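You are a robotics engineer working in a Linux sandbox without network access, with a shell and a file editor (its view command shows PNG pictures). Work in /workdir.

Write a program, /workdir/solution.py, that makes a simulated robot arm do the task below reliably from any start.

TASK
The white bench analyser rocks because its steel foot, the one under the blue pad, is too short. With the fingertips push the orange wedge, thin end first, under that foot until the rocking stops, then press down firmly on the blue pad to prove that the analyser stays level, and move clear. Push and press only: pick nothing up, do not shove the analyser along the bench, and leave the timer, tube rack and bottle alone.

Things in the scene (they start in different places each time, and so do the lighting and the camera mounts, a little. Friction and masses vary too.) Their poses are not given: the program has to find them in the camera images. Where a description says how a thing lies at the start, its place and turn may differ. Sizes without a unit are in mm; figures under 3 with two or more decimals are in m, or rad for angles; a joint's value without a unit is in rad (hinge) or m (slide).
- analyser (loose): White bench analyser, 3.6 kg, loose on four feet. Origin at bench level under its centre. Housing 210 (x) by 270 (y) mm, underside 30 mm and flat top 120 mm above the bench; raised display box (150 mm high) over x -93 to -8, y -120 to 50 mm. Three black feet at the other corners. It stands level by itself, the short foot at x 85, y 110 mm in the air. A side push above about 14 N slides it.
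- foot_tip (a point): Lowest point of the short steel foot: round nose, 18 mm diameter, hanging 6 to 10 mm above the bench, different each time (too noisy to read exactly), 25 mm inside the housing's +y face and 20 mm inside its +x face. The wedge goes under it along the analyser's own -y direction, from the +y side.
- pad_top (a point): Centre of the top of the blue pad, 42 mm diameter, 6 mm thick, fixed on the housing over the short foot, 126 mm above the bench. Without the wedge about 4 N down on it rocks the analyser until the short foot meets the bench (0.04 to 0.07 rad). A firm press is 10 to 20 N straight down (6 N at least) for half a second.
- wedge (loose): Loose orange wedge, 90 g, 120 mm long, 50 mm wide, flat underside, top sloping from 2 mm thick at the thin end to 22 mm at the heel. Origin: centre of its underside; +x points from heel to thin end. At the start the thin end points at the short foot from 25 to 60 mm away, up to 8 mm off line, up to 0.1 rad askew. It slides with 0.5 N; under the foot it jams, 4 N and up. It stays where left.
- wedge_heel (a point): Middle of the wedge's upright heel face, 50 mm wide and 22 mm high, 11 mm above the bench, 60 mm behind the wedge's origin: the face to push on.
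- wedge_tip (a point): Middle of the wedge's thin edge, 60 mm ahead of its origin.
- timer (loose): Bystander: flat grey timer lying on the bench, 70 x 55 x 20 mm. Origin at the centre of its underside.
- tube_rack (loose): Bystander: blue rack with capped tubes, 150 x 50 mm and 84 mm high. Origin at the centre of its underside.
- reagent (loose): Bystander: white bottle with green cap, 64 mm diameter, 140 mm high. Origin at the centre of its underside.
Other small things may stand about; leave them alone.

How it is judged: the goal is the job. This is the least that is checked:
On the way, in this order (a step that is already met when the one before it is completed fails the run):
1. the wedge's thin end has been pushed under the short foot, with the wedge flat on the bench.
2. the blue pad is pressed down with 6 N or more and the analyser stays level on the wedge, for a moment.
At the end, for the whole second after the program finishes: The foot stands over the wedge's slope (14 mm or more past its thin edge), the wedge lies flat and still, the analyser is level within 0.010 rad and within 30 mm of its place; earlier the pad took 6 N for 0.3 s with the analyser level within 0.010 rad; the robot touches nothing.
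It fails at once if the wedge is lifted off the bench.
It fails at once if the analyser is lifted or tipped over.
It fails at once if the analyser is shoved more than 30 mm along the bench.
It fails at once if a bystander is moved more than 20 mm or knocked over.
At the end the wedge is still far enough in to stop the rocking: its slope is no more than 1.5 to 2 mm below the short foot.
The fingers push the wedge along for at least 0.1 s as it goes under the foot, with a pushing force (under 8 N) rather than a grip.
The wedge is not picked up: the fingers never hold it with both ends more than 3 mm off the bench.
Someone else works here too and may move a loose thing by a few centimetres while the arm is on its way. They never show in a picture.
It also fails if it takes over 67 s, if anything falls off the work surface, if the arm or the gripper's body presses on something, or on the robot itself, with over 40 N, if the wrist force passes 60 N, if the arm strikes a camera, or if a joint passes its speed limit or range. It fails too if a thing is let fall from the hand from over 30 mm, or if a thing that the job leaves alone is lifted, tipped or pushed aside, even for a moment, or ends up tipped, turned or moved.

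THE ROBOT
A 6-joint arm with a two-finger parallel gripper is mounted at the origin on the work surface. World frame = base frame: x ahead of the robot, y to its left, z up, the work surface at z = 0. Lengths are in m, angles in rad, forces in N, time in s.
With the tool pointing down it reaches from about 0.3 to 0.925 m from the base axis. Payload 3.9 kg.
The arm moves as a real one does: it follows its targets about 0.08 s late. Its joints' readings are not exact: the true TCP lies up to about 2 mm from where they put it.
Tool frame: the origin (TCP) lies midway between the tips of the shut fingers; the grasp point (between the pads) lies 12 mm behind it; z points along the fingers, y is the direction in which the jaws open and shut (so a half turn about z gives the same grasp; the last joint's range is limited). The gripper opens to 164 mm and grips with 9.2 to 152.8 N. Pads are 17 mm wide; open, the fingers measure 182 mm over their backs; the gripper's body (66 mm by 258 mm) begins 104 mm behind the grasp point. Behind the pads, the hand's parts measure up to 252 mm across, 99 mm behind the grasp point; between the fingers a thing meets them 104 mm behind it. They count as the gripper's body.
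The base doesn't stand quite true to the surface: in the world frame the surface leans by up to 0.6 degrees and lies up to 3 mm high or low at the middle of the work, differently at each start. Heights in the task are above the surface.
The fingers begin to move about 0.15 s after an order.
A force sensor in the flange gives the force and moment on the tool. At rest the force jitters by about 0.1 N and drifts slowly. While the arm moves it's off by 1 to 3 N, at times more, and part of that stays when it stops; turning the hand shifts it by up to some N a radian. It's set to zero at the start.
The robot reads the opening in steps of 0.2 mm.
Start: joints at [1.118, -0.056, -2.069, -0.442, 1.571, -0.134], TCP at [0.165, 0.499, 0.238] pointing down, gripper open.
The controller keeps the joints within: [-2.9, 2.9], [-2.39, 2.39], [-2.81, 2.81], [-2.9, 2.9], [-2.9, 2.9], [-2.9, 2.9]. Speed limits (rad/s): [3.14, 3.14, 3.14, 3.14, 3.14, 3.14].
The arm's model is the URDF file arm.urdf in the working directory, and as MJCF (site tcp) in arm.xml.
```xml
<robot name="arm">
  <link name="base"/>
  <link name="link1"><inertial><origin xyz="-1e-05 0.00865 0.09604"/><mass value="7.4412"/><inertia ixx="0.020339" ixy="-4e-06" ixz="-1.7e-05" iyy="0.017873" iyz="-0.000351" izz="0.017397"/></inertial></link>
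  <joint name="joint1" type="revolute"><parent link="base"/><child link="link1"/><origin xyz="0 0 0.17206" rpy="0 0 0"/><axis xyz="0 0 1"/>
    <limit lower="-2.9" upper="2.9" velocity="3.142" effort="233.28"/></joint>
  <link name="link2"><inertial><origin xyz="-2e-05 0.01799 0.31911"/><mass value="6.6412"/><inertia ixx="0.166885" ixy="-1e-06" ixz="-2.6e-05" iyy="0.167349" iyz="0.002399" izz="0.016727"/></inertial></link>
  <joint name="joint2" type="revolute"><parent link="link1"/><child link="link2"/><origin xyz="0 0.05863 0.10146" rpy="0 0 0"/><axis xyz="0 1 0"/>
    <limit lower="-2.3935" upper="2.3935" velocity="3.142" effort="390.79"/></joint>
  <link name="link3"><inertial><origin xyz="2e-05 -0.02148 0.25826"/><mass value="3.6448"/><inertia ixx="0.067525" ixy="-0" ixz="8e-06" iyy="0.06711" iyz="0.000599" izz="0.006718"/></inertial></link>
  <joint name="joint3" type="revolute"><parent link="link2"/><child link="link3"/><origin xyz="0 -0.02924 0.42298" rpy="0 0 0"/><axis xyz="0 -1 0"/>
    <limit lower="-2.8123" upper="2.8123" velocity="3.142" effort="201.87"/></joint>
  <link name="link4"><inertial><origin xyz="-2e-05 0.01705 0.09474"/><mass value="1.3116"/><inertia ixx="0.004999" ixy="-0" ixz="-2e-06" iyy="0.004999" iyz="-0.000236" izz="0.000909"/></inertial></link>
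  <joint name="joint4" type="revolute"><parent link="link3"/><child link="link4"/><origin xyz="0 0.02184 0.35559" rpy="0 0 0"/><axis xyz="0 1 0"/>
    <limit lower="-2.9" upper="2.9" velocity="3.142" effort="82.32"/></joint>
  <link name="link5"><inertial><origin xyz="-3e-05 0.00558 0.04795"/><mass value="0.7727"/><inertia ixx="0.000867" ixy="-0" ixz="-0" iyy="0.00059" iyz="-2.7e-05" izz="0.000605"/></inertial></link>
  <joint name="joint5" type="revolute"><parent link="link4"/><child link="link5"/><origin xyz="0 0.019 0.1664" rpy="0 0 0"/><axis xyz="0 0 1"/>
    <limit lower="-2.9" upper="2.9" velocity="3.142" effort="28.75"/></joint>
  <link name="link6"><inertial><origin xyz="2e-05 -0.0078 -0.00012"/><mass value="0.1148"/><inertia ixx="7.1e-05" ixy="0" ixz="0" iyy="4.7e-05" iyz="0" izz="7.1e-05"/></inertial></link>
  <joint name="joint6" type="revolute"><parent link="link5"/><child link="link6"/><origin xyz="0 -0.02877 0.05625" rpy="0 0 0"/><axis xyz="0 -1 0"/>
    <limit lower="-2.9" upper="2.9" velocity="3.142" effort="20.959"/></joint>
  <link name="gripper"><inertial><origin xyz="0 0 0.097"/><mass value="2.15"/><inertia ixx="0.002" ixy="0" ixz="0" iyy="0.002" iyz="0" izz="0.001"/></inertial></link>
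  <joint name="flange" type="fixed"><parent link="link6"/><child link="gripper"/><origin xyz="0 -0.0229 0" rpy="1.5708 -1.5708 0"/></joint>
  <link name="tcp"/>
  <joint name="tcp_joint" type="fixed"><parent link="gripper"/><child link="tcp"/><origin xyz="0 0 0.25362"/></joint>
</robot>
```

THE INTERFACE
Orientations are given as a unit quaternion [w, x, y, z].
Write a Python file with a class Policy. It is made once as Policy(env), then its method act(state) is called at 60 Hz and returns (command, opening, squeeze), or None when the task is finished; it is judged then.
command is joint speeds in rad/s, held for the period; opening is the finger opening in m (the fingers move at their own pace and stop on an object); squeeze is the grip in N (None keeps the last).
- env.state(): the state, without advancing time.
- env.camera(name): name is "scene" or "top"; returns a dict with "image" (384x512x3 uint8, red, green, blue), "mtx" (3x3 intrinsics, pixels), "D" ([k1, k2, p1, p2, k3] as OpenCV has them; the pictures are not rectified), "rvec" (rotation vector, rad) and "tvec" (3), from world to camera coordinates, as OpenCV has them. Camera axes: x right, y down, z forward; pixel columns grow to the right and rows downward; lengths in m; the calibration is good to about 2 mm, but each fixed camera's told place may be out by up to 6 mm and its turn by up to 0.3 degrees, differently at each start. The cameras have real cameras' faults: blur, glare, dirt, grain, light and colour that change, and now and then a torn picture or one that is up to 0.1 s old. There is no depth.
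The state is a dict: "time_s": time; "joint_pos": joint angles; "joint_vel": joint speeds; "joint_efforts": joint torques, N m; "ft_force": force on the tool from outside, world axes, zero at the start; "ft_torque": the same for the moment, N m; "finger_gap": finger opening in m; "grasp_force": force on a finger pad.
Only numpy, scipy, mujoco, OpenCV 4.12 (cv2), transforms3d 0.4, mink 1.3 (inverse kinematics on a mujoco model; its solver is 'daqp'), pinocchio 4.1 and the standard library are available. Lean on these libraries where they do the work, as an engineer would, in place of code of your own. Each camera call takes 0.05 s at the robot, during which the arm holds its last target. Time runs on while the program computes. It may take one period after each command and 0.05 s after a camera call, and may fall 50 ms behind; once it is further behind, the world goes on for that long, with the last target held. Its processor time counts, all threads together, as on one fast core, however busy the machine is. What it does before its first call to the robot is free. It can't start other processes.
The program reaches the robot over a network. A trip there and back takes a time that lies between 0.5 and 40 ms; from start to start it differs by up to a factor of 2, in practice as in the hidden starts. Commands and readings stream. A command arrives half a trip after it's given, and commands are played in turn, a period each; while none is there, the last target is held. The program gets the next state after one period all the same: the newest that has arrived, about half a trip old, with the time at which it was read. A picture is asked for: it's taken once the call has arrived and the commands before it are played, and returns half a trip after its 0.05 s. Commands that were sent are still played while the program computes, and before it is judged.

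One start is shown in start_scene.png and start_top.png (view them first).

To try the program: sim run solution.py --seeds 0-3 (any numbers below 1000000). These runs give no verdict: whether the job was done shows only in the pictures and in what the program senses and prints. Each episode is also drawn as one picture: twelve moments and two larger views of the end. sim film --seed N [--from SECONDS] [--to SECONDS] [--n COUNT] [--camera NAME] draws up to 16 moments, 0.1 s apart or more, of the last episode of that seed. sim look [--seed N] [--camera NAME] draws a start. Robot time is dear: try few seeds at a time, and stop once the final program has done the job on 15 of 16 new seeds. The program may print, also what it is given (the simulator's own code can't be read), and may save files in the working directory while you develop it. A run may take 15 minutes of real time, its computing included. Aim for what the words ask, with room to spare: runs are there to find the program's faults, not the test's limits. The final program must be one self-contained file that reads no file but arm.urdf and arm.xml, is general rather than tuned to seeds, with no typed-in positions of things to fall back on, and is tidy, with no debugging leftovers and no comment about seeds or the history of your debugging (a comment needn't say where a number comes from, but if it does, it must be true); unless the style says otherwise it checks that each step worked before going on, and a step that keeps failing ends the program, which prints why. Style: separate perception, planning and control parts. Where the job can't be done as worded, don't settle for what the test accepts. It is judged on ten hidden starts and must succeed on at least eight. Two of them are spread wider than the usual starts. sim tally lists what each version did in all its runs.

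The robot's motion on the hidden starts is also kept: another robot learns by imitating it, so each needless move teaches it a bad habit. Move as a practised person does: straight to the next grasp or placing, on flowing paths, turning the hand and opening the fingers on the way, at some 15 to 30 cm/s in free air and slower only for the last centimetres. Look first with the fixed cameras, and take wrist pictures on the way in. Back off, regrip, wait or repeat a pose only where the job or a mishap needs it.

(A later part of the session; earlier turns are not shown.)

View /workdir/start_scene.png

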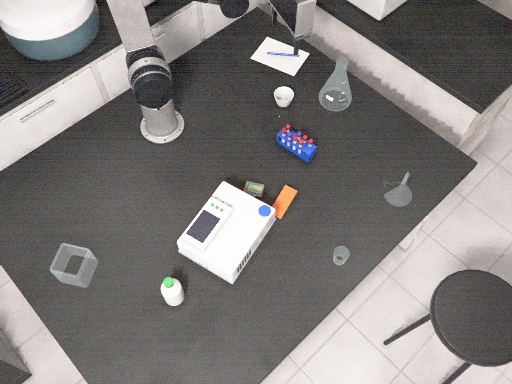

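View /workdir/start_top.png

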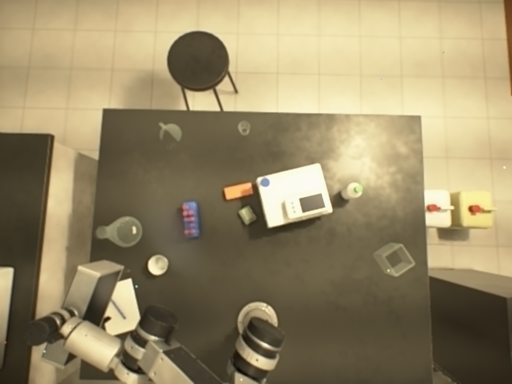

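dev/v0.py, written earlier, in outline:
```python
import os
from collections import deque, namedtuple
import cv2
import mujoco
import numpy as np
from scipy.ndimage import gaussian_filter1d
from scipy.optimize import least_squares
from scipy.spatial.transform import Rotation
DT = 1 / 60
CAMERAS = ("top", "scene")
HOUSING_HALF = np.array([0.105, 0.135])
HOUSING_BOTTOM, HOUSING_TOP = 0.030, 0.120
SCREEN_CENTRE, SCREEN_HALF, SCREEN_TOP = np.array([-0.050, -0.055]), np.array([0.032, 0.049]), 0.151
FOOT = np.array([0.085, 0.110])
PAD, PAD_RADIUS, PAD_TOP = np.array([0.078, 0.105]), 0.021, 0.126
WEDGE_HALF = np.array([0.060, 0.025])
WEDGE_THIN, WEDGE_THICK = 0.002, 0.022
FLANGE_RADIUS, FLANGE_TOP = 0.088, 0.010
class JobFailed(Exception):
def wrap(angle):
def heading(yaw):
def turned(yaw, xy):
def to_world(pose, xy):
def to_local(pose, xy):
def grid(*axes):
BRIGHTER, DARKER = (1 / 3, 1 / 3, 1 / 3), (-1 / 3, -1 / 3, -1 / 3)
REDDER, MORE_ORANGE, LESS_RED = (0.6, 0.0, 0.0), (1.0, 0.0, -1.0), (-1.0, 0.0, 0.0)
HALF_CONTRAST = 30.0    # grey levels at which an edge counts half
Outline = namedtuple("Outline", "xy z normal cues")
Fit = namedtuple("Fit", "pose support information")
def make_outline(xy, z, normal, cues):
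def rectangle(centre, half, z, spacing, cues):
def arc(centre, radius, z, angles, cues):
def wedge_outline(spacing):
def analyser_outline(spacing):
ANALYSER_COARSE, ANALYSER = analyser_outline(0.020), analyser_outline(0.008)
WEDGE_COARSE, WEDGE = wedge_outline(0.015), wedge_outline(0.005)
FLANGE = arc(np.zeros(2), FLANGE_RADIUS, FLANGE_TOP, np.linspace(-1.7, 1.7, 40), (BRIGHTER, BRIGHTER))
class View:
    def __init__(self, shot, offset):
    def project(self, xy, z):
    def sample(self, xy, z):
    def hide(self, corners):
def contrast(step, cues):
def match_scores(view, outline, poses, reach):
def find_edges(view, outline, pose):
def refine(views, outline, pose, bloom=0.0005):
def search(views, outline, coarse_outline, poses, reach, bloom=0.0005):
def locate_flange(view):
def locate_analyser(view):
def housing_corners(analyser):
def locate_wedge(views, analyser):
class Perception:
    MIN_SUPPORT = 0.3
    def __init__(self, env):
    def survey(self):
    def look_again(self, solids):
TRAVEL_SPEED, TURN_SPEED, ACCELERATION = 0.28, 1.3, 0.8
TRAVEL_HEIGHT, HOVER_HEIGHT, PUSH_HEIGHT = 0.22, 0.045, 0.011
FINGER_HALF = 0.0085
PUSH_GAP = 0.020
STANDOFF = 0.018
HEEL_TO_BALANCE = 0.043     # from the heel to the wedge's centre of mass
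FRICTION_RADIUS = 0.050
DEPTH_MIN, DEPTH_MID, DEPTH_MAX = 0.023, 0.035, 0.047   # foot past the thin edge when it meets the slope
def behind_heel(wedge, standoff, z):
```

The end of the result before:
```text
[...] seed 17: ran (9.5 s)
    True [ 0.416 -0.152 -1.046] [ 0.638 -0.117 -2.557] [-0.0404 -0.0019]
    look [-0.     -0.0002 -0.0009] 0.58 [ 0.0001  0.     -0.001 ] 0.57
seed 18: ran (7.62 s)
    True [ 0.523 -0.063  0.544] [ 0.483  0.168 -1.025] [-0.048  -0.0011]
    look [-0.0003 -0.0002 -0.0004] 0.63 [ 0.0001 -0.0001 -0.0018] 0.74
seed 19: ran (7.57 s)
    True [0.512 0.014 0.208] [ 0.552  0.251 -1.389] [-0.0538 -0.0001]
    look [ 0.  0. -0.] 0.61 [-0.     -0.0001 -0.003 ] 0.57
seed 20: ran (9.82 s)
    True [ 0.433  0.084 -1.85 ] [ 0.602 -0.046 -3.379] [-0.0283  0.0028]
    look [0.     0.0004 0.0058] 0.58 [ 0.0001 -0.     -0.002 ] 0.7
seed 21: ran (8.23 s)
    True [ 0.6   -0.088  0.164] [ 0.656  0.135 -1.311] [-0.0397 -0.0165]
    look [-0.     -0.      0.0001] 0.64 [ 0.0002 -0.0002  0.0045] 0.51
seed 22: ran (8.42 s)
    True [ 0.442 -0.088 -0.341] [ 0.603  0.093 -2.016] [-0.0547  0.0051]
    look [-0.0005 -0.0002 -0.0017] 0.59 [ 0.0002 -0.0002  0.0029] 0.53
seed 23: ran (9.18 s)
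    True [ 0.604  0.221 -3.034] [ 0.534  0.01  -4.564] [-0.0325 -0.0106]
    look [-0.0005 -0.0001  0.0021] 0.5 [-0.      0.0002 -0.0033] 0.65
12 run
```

```bash
cd /workdir; python - <<'E'
import pickle,cv2,numpy as np
ims=[]
for s in list(range(12,24))+[0,1,2,3]:
    S=pickle.load(open(f'data/run{s}.pkl','rb'))['shots']
    a,b=[cv2.cvtColor(S[k][1]['image'],cv2.COLOR_RGB2GRAY) for k in (1,-1)]
    ims.append(np.dstack([a,a,b]))
cv2.imwrite('/tmp/z.png',np.vstack([np.hstack(ims[r*4:r*4+4]) for r in range(4)]))
S=pickle.load(open(f'data/run3.pkl','rb'))['shots']
cv2.imwrite('/tmp/y.png',np.vstack([np.hstack([cv2.resize(S[k+j][1]['image'][y:y+80,x:x+80,::-1],None,fx=6,fy=6,interpolation=cv2.INTER_CUBIC) for k in (0,2,4)]) for j,x,y in((0,260,160),(1,175,180))]))
E
```

View /tmp/z.png

View /tmp/y.png

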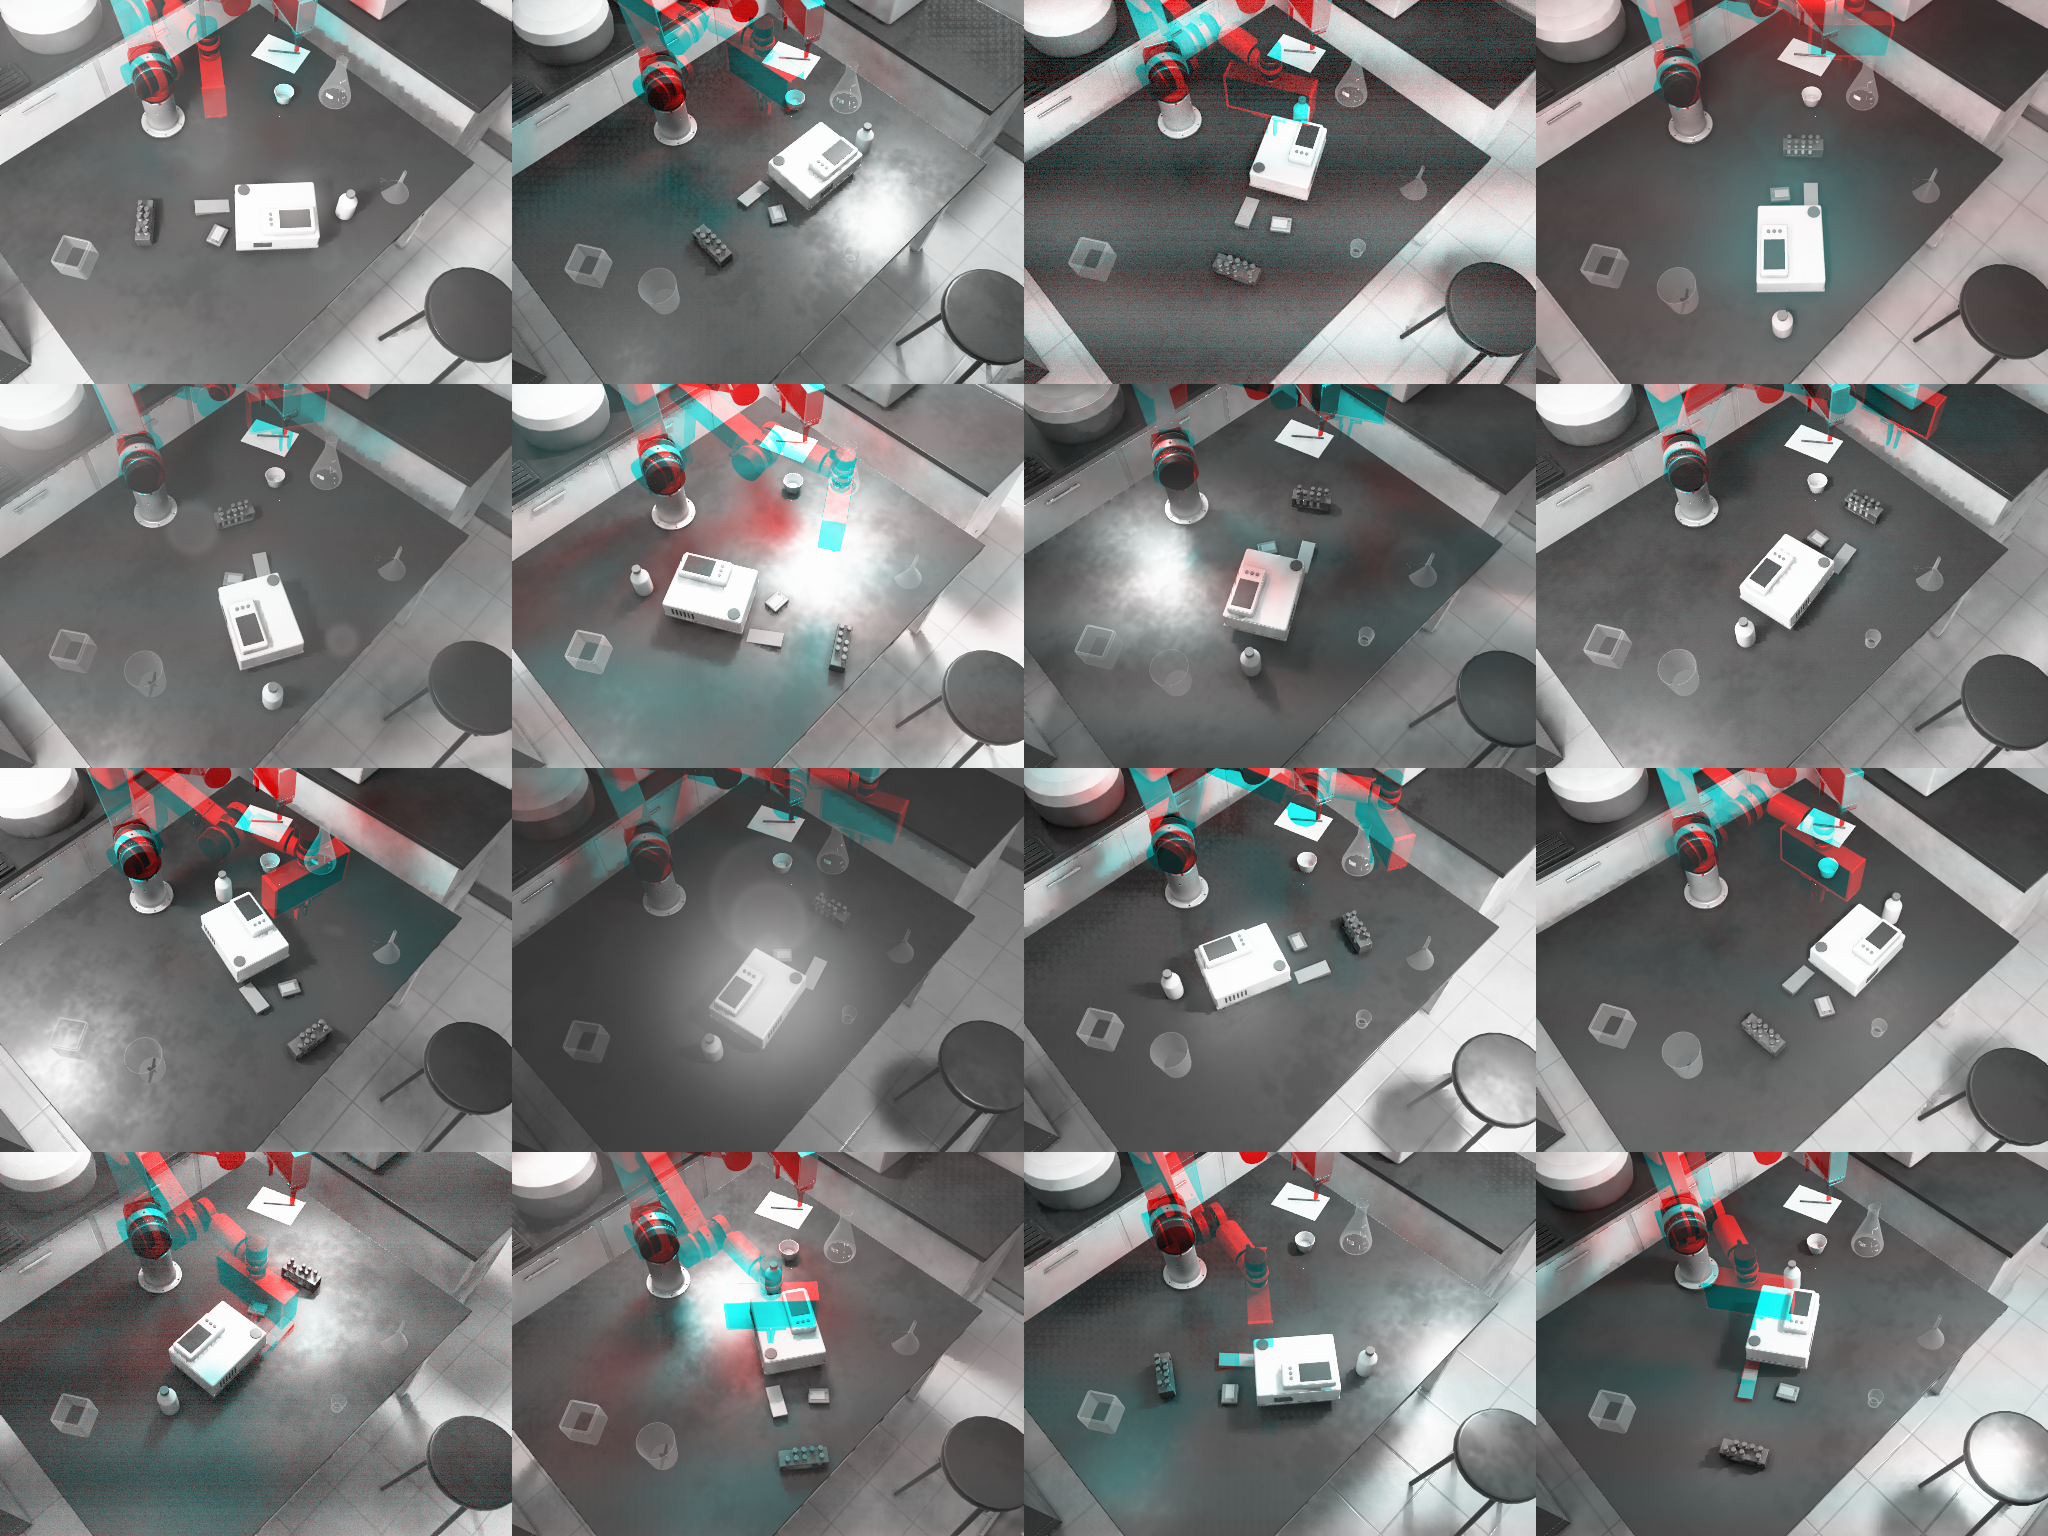

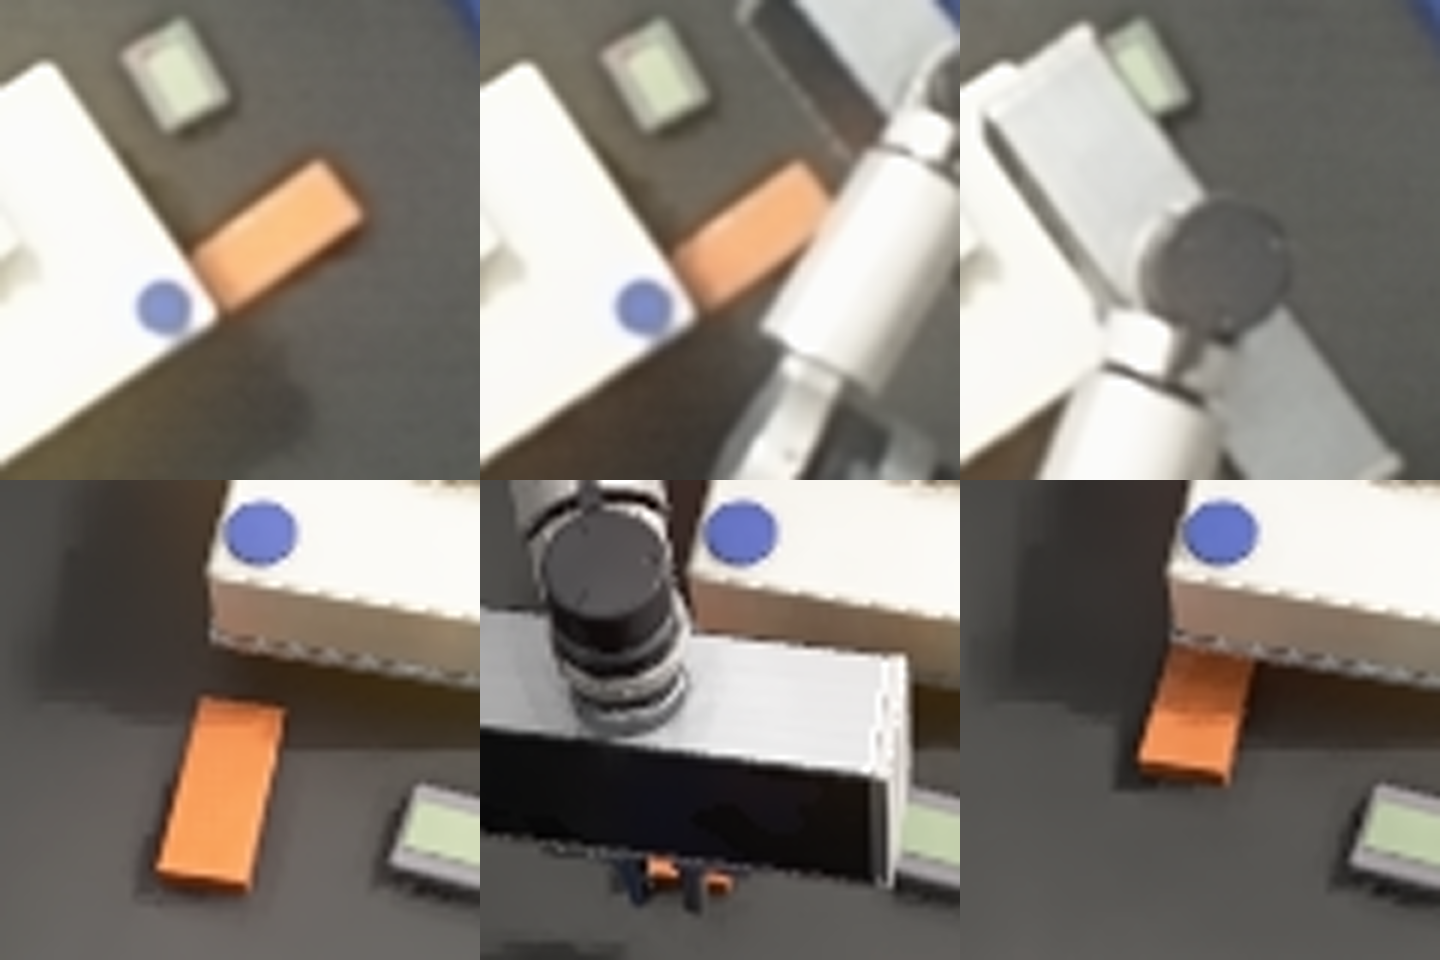

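```bash
cd /workdir; python - <<'E'
import pickle,numpy as np,sys
np.set_printoptions(precision=2,suppress=True,linewidth=200)
for s in (0,2,1):
    L=pickle.load(open(f'data/run{s}.pkl','rb'))['log']; g=lambda k:np.array([l[k] for l in L])
    F=g('ft_force');H=g('hand')[:,:3];T=g('tcp');i=np.argmax(F[:,2]>5)
    F0=F[i-20:i-5].mean(0); r=T[i,:2]/np.linalg.norm(T[i,:2]); R=np.array([[r[0],r[1],0],[-r[1],r[0],0],[0,0,1]])
    print(s,T[i],g('cpu').max(),np.median(g('cpu')))
    for k in list(range(i-5,i+14))+list(range(i+14,i+70,5)): print('%.3f'%L[k]['time_s'],R@(F[k]-F0),R@(H[k]-T[i-3])*1e3,R@(T[k]-T[i-3])*1e3,(L[k]['target']-L[k]['joint_pos'])[1:4]*1e3,L[k]['joint_efforts'][1:4])
E
python - <<'E'
import sys,pickle; sys.path.insert(0,'/workdir/dev')
from v0 import *
ims=[]
for f in [f's{i}' for i in range(11)]+[f'run{i}' for i in range(12,25) if i<24]+['s0']:
    S=pickle.load(open(f'/workdir/data/{f}.pkl','rb'))['shots']; c=[x[1] for x in S if x[0]=='top'][0]
    v=View(c,np.zeros(2)); a=locate_analyser(v)
    U,V=np.meshgrid(np.arange(-.15,.15,.001),np.arange(0,.45,.001))
    o=v.sample(to_world(a.pose,np.dstack([U,V])+FOOT),0.02)[0].astype('u1')
    for y in range(0,450,100): cv2.line(o,(140,y),(160,y),(0,255,0))
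    ims.append(o[:,:,::-1])
cv2.imwrite('/tmp/z.png',np.vstack([np.hstack(ims[r*8:r*8+8]) for r in range(3)]))
E
```

View /tmp/z.png

```text
0 [0.51 0.03 0.13] 0.06139059999999996 0.0
9.683 [-0.02 -0.39  0.1 ] [-0.5   0.17 -1.14] [ 0.02 -0.04  0.43] [ 2.68 -2.25 -3.74] [-24.53  21.2   -8.8 ]
9.700 [-0.15 -0.41  0.14] [-0.5   0.17 -1.34] [-0.01 -0.02  0.19] [ 2.66 -2.21 -3.75] [-24.56  21.2   -8.77]
9.717 [-0.37 -0.35 -0.16] [-0.5   0.17 -1.54] [0. 0. 0.] [ 2.66 -2.22 -3.74] [-24.54  21.15  -8.69]
9.733 [-0.06 -0.17 -0.12] [-0.5   0.17 -1.74] [-0.01 -0.01 -0.22] [ 2.64 -2.21 -3.77] [-24.52  21.16  -8.77]
9.750 [-0.34 -0.64  0.03] [-0.5   0.17 -1.94] [-0.  -0.  -0.4] [ 2.66 -2.22 -3.76] [-24.53  21.13  -8.72]
9.767 [-2.26  0.32  5.06] [-0.5   0.17 -2.05] [ 0.03 -0.03 -0.56] [ 2.52 -2.13 -3.42] [-24.12  20.88  -8.58]
9.783 [-5.93  0.4   8.79] [-0.5   0.17 -2.13] [ 0.13  0.01 -0.64] [ 2.32 -2.03 -2.83] [-21.37  20.01  -8.34]
9.800 [-8.63  1.48 13.01] [-0.5   0.17 -2.16] [ 0.18  0.02 -0.75] [ 2.08 -1.84 -2.2 ] [-20.15  20.17  -8.42]
9.817 [-10.11   1.79  15.48] [-0.5   0.17 -2.16] [ 0.27  0.05 -0.8 ] [ 1.81 -1.66 -1.47] [-19.15  19.99  -8.36]
9.833 [-11.64   1.79  17.68] [-0.5   0.17 -2.13] [ 0.33  0.07 -0.86] [ 1.53 -1.46 -0.75] [-18.62  20.05  -8.36]
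9.850 [-12.28   2.27  19.11] [-0.5   0.17 -2.09] [ 0.36  0.08 -0.9 ] [ 1.29 -1.24 -0.14] [-18.15  20.03  -8.38]
9.867 [-13.19   2.25  19.01] [-0.5   0.17 -2.04] [ 0.39  0.08 -0.94] [ 1.03 -1.08  0.37] [-17.93  20.09  -8.44]
9.883 [-13.19   2.05  19.12] [-0.5   0.17 -2.  ] [ 0.39  0.13 -0.95] [ 0.91 -0.9   0.75] [-17.86  20.15  -8.52]
9.900 [-13.28   2.43  19.03] [-0.5   0.17 -1.95] [ 0.38  0.11 -0.97] [ 0.78 -0.76  1.05] [-18.22  20.18  -8.56]
9.917 [-13.18   2.22  19.25] [-0.5   0.17 -1.9 ] [ 0.43  0.09 -0.92] [ 0.68 -0.75  1.28] [-19.29  20.11  -8.55]
9.933 [-13.3    2.29  18.99] [-0.5   0.17 -1.85] [ 0.4   0.12 -0.95] [ 0.55 -0.62  1.49] [-20.25  20.32  -8.34]
9.950 [-12.98   2.22  19.39] [-0.5   0.17 -1.8 ] [ 0.41  0.11 -0.94] [ 0.45 -0.55  1.68] [-21.16  20.61  -8.17]
9.967 [-13.29   2.01  18.8 ] [-0.5   0.17 -1.75] [ 0.42  0.12 -0.93] [ 0.34 -0.54  1.81] [-21.99  20.81  -8.05]
9.983 [-12.97   2.27  19.04] [-0.5   0.17 -1.7 ] [ 0.4   0.11 -0.97] [ 0.18 -0.43  2.  ] [-22.77  21.    -7.76]
10.000 [-12.88   2.01  19.17] [-0.5   0.17 -1.65] [ 0.41  0.1  -0.95] [ 0.09 -0.36  2.19] [-23.49  21.24  -7.56]
10.083 [-12.65   2.43  19.17] [-0.5   0.17 -1.41] [ 0.37  0.12 -0.98] [-0.48  0.03  3.08] [-26.93  22.21  -6.65]
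10.167 [-9.81  1.11 17.13] [-0.5   0.17 -1.2 ] [ 0.34  0.11 -0.88] [-0.68  0.22  3.42] [-26.94  23.24  -6.23]
10.250 [-7.35 -0.52 15.21] [-0.5   0.17 -1.12] [ 0.27  0.08 -0.83] [-0.62  0.32  3.37] [-27.53  23.92  -5.87]
10.333 [-5.94 -0.97 13.96] [-0.5   0.17 -1.11] [ 0.2   0.09 -0.83] [-0.52  0.37  3.18] [-27.76  24.03  -5.77]
10.417 [-6.11 -1.12 14.42] [-0.5   0.17 -1.11] [ 0.21  0.08 -0.8 ] [-0.45  0.36  3.17] [-27.77  24.04  -5.73]
10.500 [-5.81 -0.85 14.3 ] [-0.5   0.17 -1.11] [ 0.21  0.08 -0.81] [-0.48  0.36  3.19] [-27.66  24.03  -5.65]
10.583 [-5.78 -1.08 13.93] [-0.5   0.17 -1.12] [ 0.22  0.09 -0.81] [-0.47  0.33  3.16] [-27.67  24.04  -5.67]
10.667 [-5.69 -0.88 14.09] [-0.5   0.17 -1.12] [ 0.2   0.1  -0.82] [-0.47  0.36  3.12] [-27.61  23.99  -5.68]
10.750 [-6.21 -0.74 13.96] [-0.5   0.17 -1.13] [ 0.2   0.09 -0.81] [-0.42  0.34  3.07] [-27.58  23.97  -5.7 ]
10.833 [-5.91 -1.09 14.07] [-0.5   0.17 -1.14] [ 0.23  0.09 -0.79] [-0.39  0.31  3.1 ] [-27.36  23.93  -5.73]
10.917 [-5.7  -0.98 14.01] [-0.5   0.17 -1.14] [ 0.22  0.08 -0.8 ] [-0.4   0.29  3.04] [-27.21  23.92  -5.78]
2 [ 0.51 -0.06  0.12] 0.06640044999999994 0.0
10.575 [ 0.12 -0.06 -0.14] [-0.5   0.04 -1.24] [-0.02 -0.01  0.37] [ 2.91 -2.31 -4.15] [-25.01  20.88  -8.7 ]
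10.592 [-0.04 -0.21  0.34] [-0.5   0.04 -1.44] [ 0.   -0.02  0.2 ] [ 2.95 -2.31 -4.11] [-25.    20.88  -8.73]
10.608 [ 0.02 -0.31 -0.07] [-0.5   0.04 -1.64] [0. 0. 0.] [ 2.94 -2.33 -4.15] [-25.03  20.89  -8.72]
10.625 [0.22 0.16 0.18] [-0.5   0.04 -1.84] [-0.   -0.03 -0.2 ] [ 2.94 -2.33 -4.15] [-25.03  20.91  -8.76]
10.642 [0.2  0.15 0.09] [-0.5   0.04 -2.04] [ 0.   -0.01 -0.39] [ 2.96 -2.32 -4.12] [-25.05  20.85  -8.71]
10.658 [-2.47  0.9   5.39] [-0.5   0.04 -2.16] [ 0.04 -0.04 -0.56] [ 2.78 -2.26 -3.81] [-24.68  20.71  -8.65]
10.675 [-10.54   1.67  15.38] [-0.5   0.04 -2.2 ] [ 0.07 -0.06 -0.67] [ 2.57 -2.05 -3.22] [-20.57  20.3   -8.74]
10.692 [-16.33   2.38  23.02] [-0.5   0.04 -2.16] [ 0.08 -0.08 -0.76] [ 2.25 -1.71 -2.37] [-17.27  20.33  -8.87]
10.708 [-20.5    3.    27.76] [-0.5   0.04 -2.05] [ 0.13 -0.1  -0.8 ] [ 1.83 -1.36 -1.35] [-15.26  20.43  -9.02]
10.725 [-23.61   3.56  31.26] [-0.5   0.04 -1.9 ] [ 0.15 -0.12 -0.83] [ 1.38 -0.92 -0.23] [-14.06  20.56  -9.06]
10.742 [-25.31   3.57  32.54] [-0.5   0.04 -1.74] [ 0.14 -0.13 -0.88] [ 0.89 -0.49  0.79] [-13.64  20.76  -9.06]
10.758 [-25.09   3.54  32.28] [-0.5   0.04 -1.57] [ 0.15 -0.14 -0.86] [ 0.55 -0.14  1.67] [-14.84  20.84  -9.02]
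10.775 [-24.82   3.43  32.62] [-0.5   0.04 -1.4 ] [ 0.15 -0.14 -0.85] [0.18 0.13 2.35] [-17.54  20.76  -9.02]
10.792 [-24.82   3.1   32.38] [-0.5   0.04 -1.24] [ 0.16 -0.13 -0.87] [-0.29  0.35  3.02] [-20.53  21.32  -8.52]
10.808 [-24.48   3.48  32.08] [-0.5   0.04 -1.07] [ 0.16 -0.14 -0.84] [-0.63  0.6   3.67] [-22.63  21.99  -8.  ]
10.825 [-21.55   2.8   28.22] [-0.5   0.04 -0.91] [ 0.18 -0.14 -0.82] [-0.96  0.79  4.23] [-23.76  22.72  -7.32]
10.842 [-19.3    2.47  25.25] [-0.5   0.04 -0.79] [ 0.15 -0.13 -0.8 ] [-1.14  0.98  4.57] [-25.06  23.43  -7.11]
10.858 [-15.52   2.73  22.01] [-0.5   0.04 -0.71] [ 0.07 -0.13 -0.82] [-1.26  1.13  4.67] [-26.02  24.11  -6.85]
10.875 [-11.34   2.19  17.81] [-0.5   0.04 -0.65] [ 0.07 -0.11 -0.76] [-1.22  1.14  4.66] [-27.13  24.78  -6.47]
10.892 [-7.    2.14 14.64] [-0.5   0.04 -0.64] [ 0.03 -0.1  -0.75] [-1.14  1.16  4.51] [-28.15  25.34  -6.08]
10.975 [0.11 1.68 7.05] [-0.5   0.04 -0.93] [-0.02 -0.04 -0.65] [-0.15  0.42  2.45] [-30.06  24.61  -5.79]
11.058 [-0.2   1.67  6.69] [-0.5   0.04 -1.32] [-0.02 -0.08 -0.63] [ 0.79 -0.15  0.96] [-23.36  23.38  -6.79]
11.142 [-4.22  1.92 10.22] [-0.5   0.04 -1.66] [ 0.01 -0.07 -0.68] [ 1.46 -0.58 -0.09] [-20.63  21.8   -7.95]
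11.225 [-12.43   2.1   17.96] [-0.5   0.04 -1.66] [ 0.07 -0.12 -0.74] [ 1.19 -0.52  0.36] [-18.41  20.72  -8.7 ]
11.308 [-13.46   2.05  18.86] [-0.5   0.04 -1.47] [ 0.1  -0.07 -0.73] [ 0.68 -0.3   1.13] [-20.28  21.17  -8.69]
11.392 [-13.73   2.09  18.42] [-0.5   0.04 -1.28] [ 0.11 -0.11 -0.73] [ 0.22 -0.05  1.87] [-23.48  22.    -7.85]
11.475 [-13.79   1.66  18.58] [-0.5   0.04 -1.1 ] [ 0.13 -0.09 -0.72] [-0.22  0.17  2.54] [-25.94  22.75  -7.04]
11.558 [-11.17   2.14  17.42] [-0.5   0.04 -0.91] [ 0.08 -0.07 -0.74] [-0.6   0.45  3.07] [-27.31  23.56  -6.6 ]
11.642 [-6.87  2.49 13.43] [-0.5   0.04 -0.88] [ 0.02 -0.07 -0.72] [-0.52  0.51  2.96] [-28.48  24.13  -6.11]
11.725 [-5.8   1.73 13.2 ] [-0.5   0.04 -0.95] [ 0.02 -0.08 -0.71] [-0.33  0.38  2.61] [-28.03  23.97  -6.09]
11.808 [-5.79  1.67 12.75] [-0.5   0.04 -1.04] [ 0.04 -0.08 -0.71] [-0.16  0.22  2.3 ] [-26.74  23.72  -6.37]
1 [ 0.56 -0.    0.12] 0.06428330999999998 0.0
13.125 [0.18 0.13 0.19] [-0.2  -0.03 -1.03] [-0.02  0.01  0.36] [ 2.59 -1.59 -3.61] [-31.09  21.59  -8.76]
13.142 [-0.15 -0.09  0.35] [-0.2  -0.03 -1.23] [-0.04  0.02  0.15] [ 2.59 -1.56 -3.61] [-31.1   21.6   -8.78]
13.158 [-1.99 -1.22  3.27] [-0.2  -0.03 -1.35] [0. 0. 0.] [ 2.47 -1.51 -3.33] [-30.68  21.38  -8.63]
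13.175 [-2.33 -3.02  3.48] [-0.2  -0.03 -1.46] [ 0.06 -0.06 -0.14] [ 2.3  -1.45 -2.93] [-29.4   20.87  -8.45]
13.192 [-3.28 -2.91  4.32] [-0.2  -0.03 -1.55] [ 0.09 -0.16 -0.28] [ 2.15 -1.34 -2.49] [-28.94  20.81  -8.44]
13.208 [-2.7  -3.47  4.94] [-0.2  -0.03 -1.65] [ 0.19 -0.21 -0.34] [ 2.04 -1.35 -2.13] [-29.28  20.74  -8.27]
13.225 [-2.72 -3.76  4.55] [-0.2  -0.03 -1.74] [ 0.17 -0.31 -0.53] [ 1.87 -1.2  -1.81] [-29.38  20.6   -8.22]
13.242 [-2.49 -4.11  5.02] [-0.2  -0.03 -1.83] [ 0.22 -0.41 -0.63] [ 1.74 -1.18 -1.49] [-29.21  20.51  -8.2 ]
13.258 [-2.64 -3.82  5.17] [-0.2  -0.03 -1.91] [ 0.25 -0.45 -0.73] [ 1.65 -1.16 -1.29] [-28.98  20.36  -8.17]
13.275 [-2.8  -4.36  5.52] [-0.2  -0.03 -2.  ] [ 0.3 -0.5 -0.8] [ 1.59 -1.2  -1.15] [-28.76  20.22  -8.1 ]
13.292 [-3.02 -4.52  6.23] [-0.2  -0.03 -2.08] [ 0.28 -0.55 -0.93] [ 1.53 -1.11 -1.03] [-28.49  19.99  -8.01]
13.308 [-3.1  -4.79  6.57] [-0.2  -0.03 -2.15] [ 0.29 -0.64 -0.99] [ 1.55 -1.06 -0.89] [-28.17  19.96  -8.1 ]
13.325 [-2.85 -4.83  6.17] [-0.2  -0.03 -2.23] [ 0.31 -0.72 -1.05] [ 1.52 -1.09 -0.82] [-28.17  19.99  -8.08]
13.342 [-3.14 -4.98  6.81] [-0.2  -0.03 -2.3 ] [ 0.32 -0.77 -1.12] [ 1.51 -1.07 -0.74] [-28.12  20.    -8.06]
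13.358 [-3.3  -5.58  7.02] [-0.2  -0.03 -2.37] [ 0.33 -0.84 -1.19] [ 1.48 -1.07 -0.68] [-28.03  19.94  -8.04]
13.375 [-3.32 -5.27  7.08] [-0.2  -0.03 -2.44] [ 0.32 -0.86 -1.28] [ 1.43 -1.06 -0.63] [-27.92  19.93  -7.98]
13.392 [-3.59 -5.62  7.15] [-0.2  -0.03 -2.5 ] [ 0.34 -0.95 -1.32] [ 1.45 -1.05 -0.55] [-27.86  19.88  -8.02]
13.408 [-3.82 -6.25  7.16] [-0.2  -0.03 -2.57] [ 0.36 -1.   -1.37] [ 1.46 -1.07 -0.52] [-27.8   19.86  -7.99]
13.425 [-3.42 -6.05  7.14] [-0.2  -0.03 -2.64] [ 0.36 -1.03 -1.46] [ 1.38 -1.07 -0.47] [-27.75  19.85  -7.96]
13.442 [-3.99 -6.32  7.51] [-0.2  -0.03 -2.7 ] [ 0.38 -1.09 -1.48] [ 1.45 -1.06 -0.41] [-27.61  19.82  -8.01]
13.525 [-3.96 -6.56  8.07] [-0.2  -0.03 -2.98] [ 0.43 -1.35 -1.74] [ 1.39 -1.06 -0.14] [-27.34  19.63  -7.93]
13.608 [-4.16 -7.27  8.66] [-0.2  -0.03 -3.24] [ 0.43 -1.56 -2.  ] [ 1.36 -1.04 -0.03] [-27.15  19.5   -7.92]
13.692 [-4.04 -7.13  8.64] [-0.2  -0.03 -3.5 ] [ 0.48 -1.67 -2.21] [ 1.35 -1.09  0.09] [-27.22  19.27  -7.78]
13.775 [-4.46 -7.63  8.94] [-0.2  -0.03 -3.74] [ 0.52 -1.85 -2.38] [ 1.4  -1.11  0.21] [-26.71  19.23  -7.8 ]
13.858 [-4.87 -7.89  9.13] [-0.2  -0.03 -3.98] [ 0.53 -2.04 -2.59] [ 1.44 -1.11  0.26] [-26.49  19.12  -7.74]
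13.942 [-5.21 -8.75  9.44] [-0.2  -0.03 -4.2 ] [ 0.55 -2.19 -2.78] [ 1.45 -1.13  0.34] [-26.27  18.97  -7.7 ]
14.025 [-4.9  -9.18  9.91] [-0.2  -0.03 -4.43] [ 0.63 -2.25 -2.96] [ 1.4  -1.23  0.45] [-26.06  18.73  -7.63]
14.108 [-5.28 -9.46 10.6 ] [-0.2  -0.03 -4.6 ] [ 0.64 -2.41 -3.12] [ 1.4  -1.18  0.63] [-26.06  18.67  -7.59]
14.192 [-5.44 -9.57 11.14] [-0.2  -0.03 -4.75] [ 0.68 -2.53 -3.25] [ 1.38 -1.17  0.8 ] [-25.9   18.6   -7.56]
14.275 [-5.71 -9.6  10.95] [-0.2  -0.03 -4.89] [ 0.67 -2.65 -3.41] [ 1.33 -1.16  0.87] [-25.73  18.6   -7.51]
14.358 [ -6.19 -10.18  11.4 ] [-0.2  -0.03 -5.02] [ 0.68 -2.74 -3.51] [ 1.36 -1.15  0.91] [-25.66  18.57  -7.54]
```

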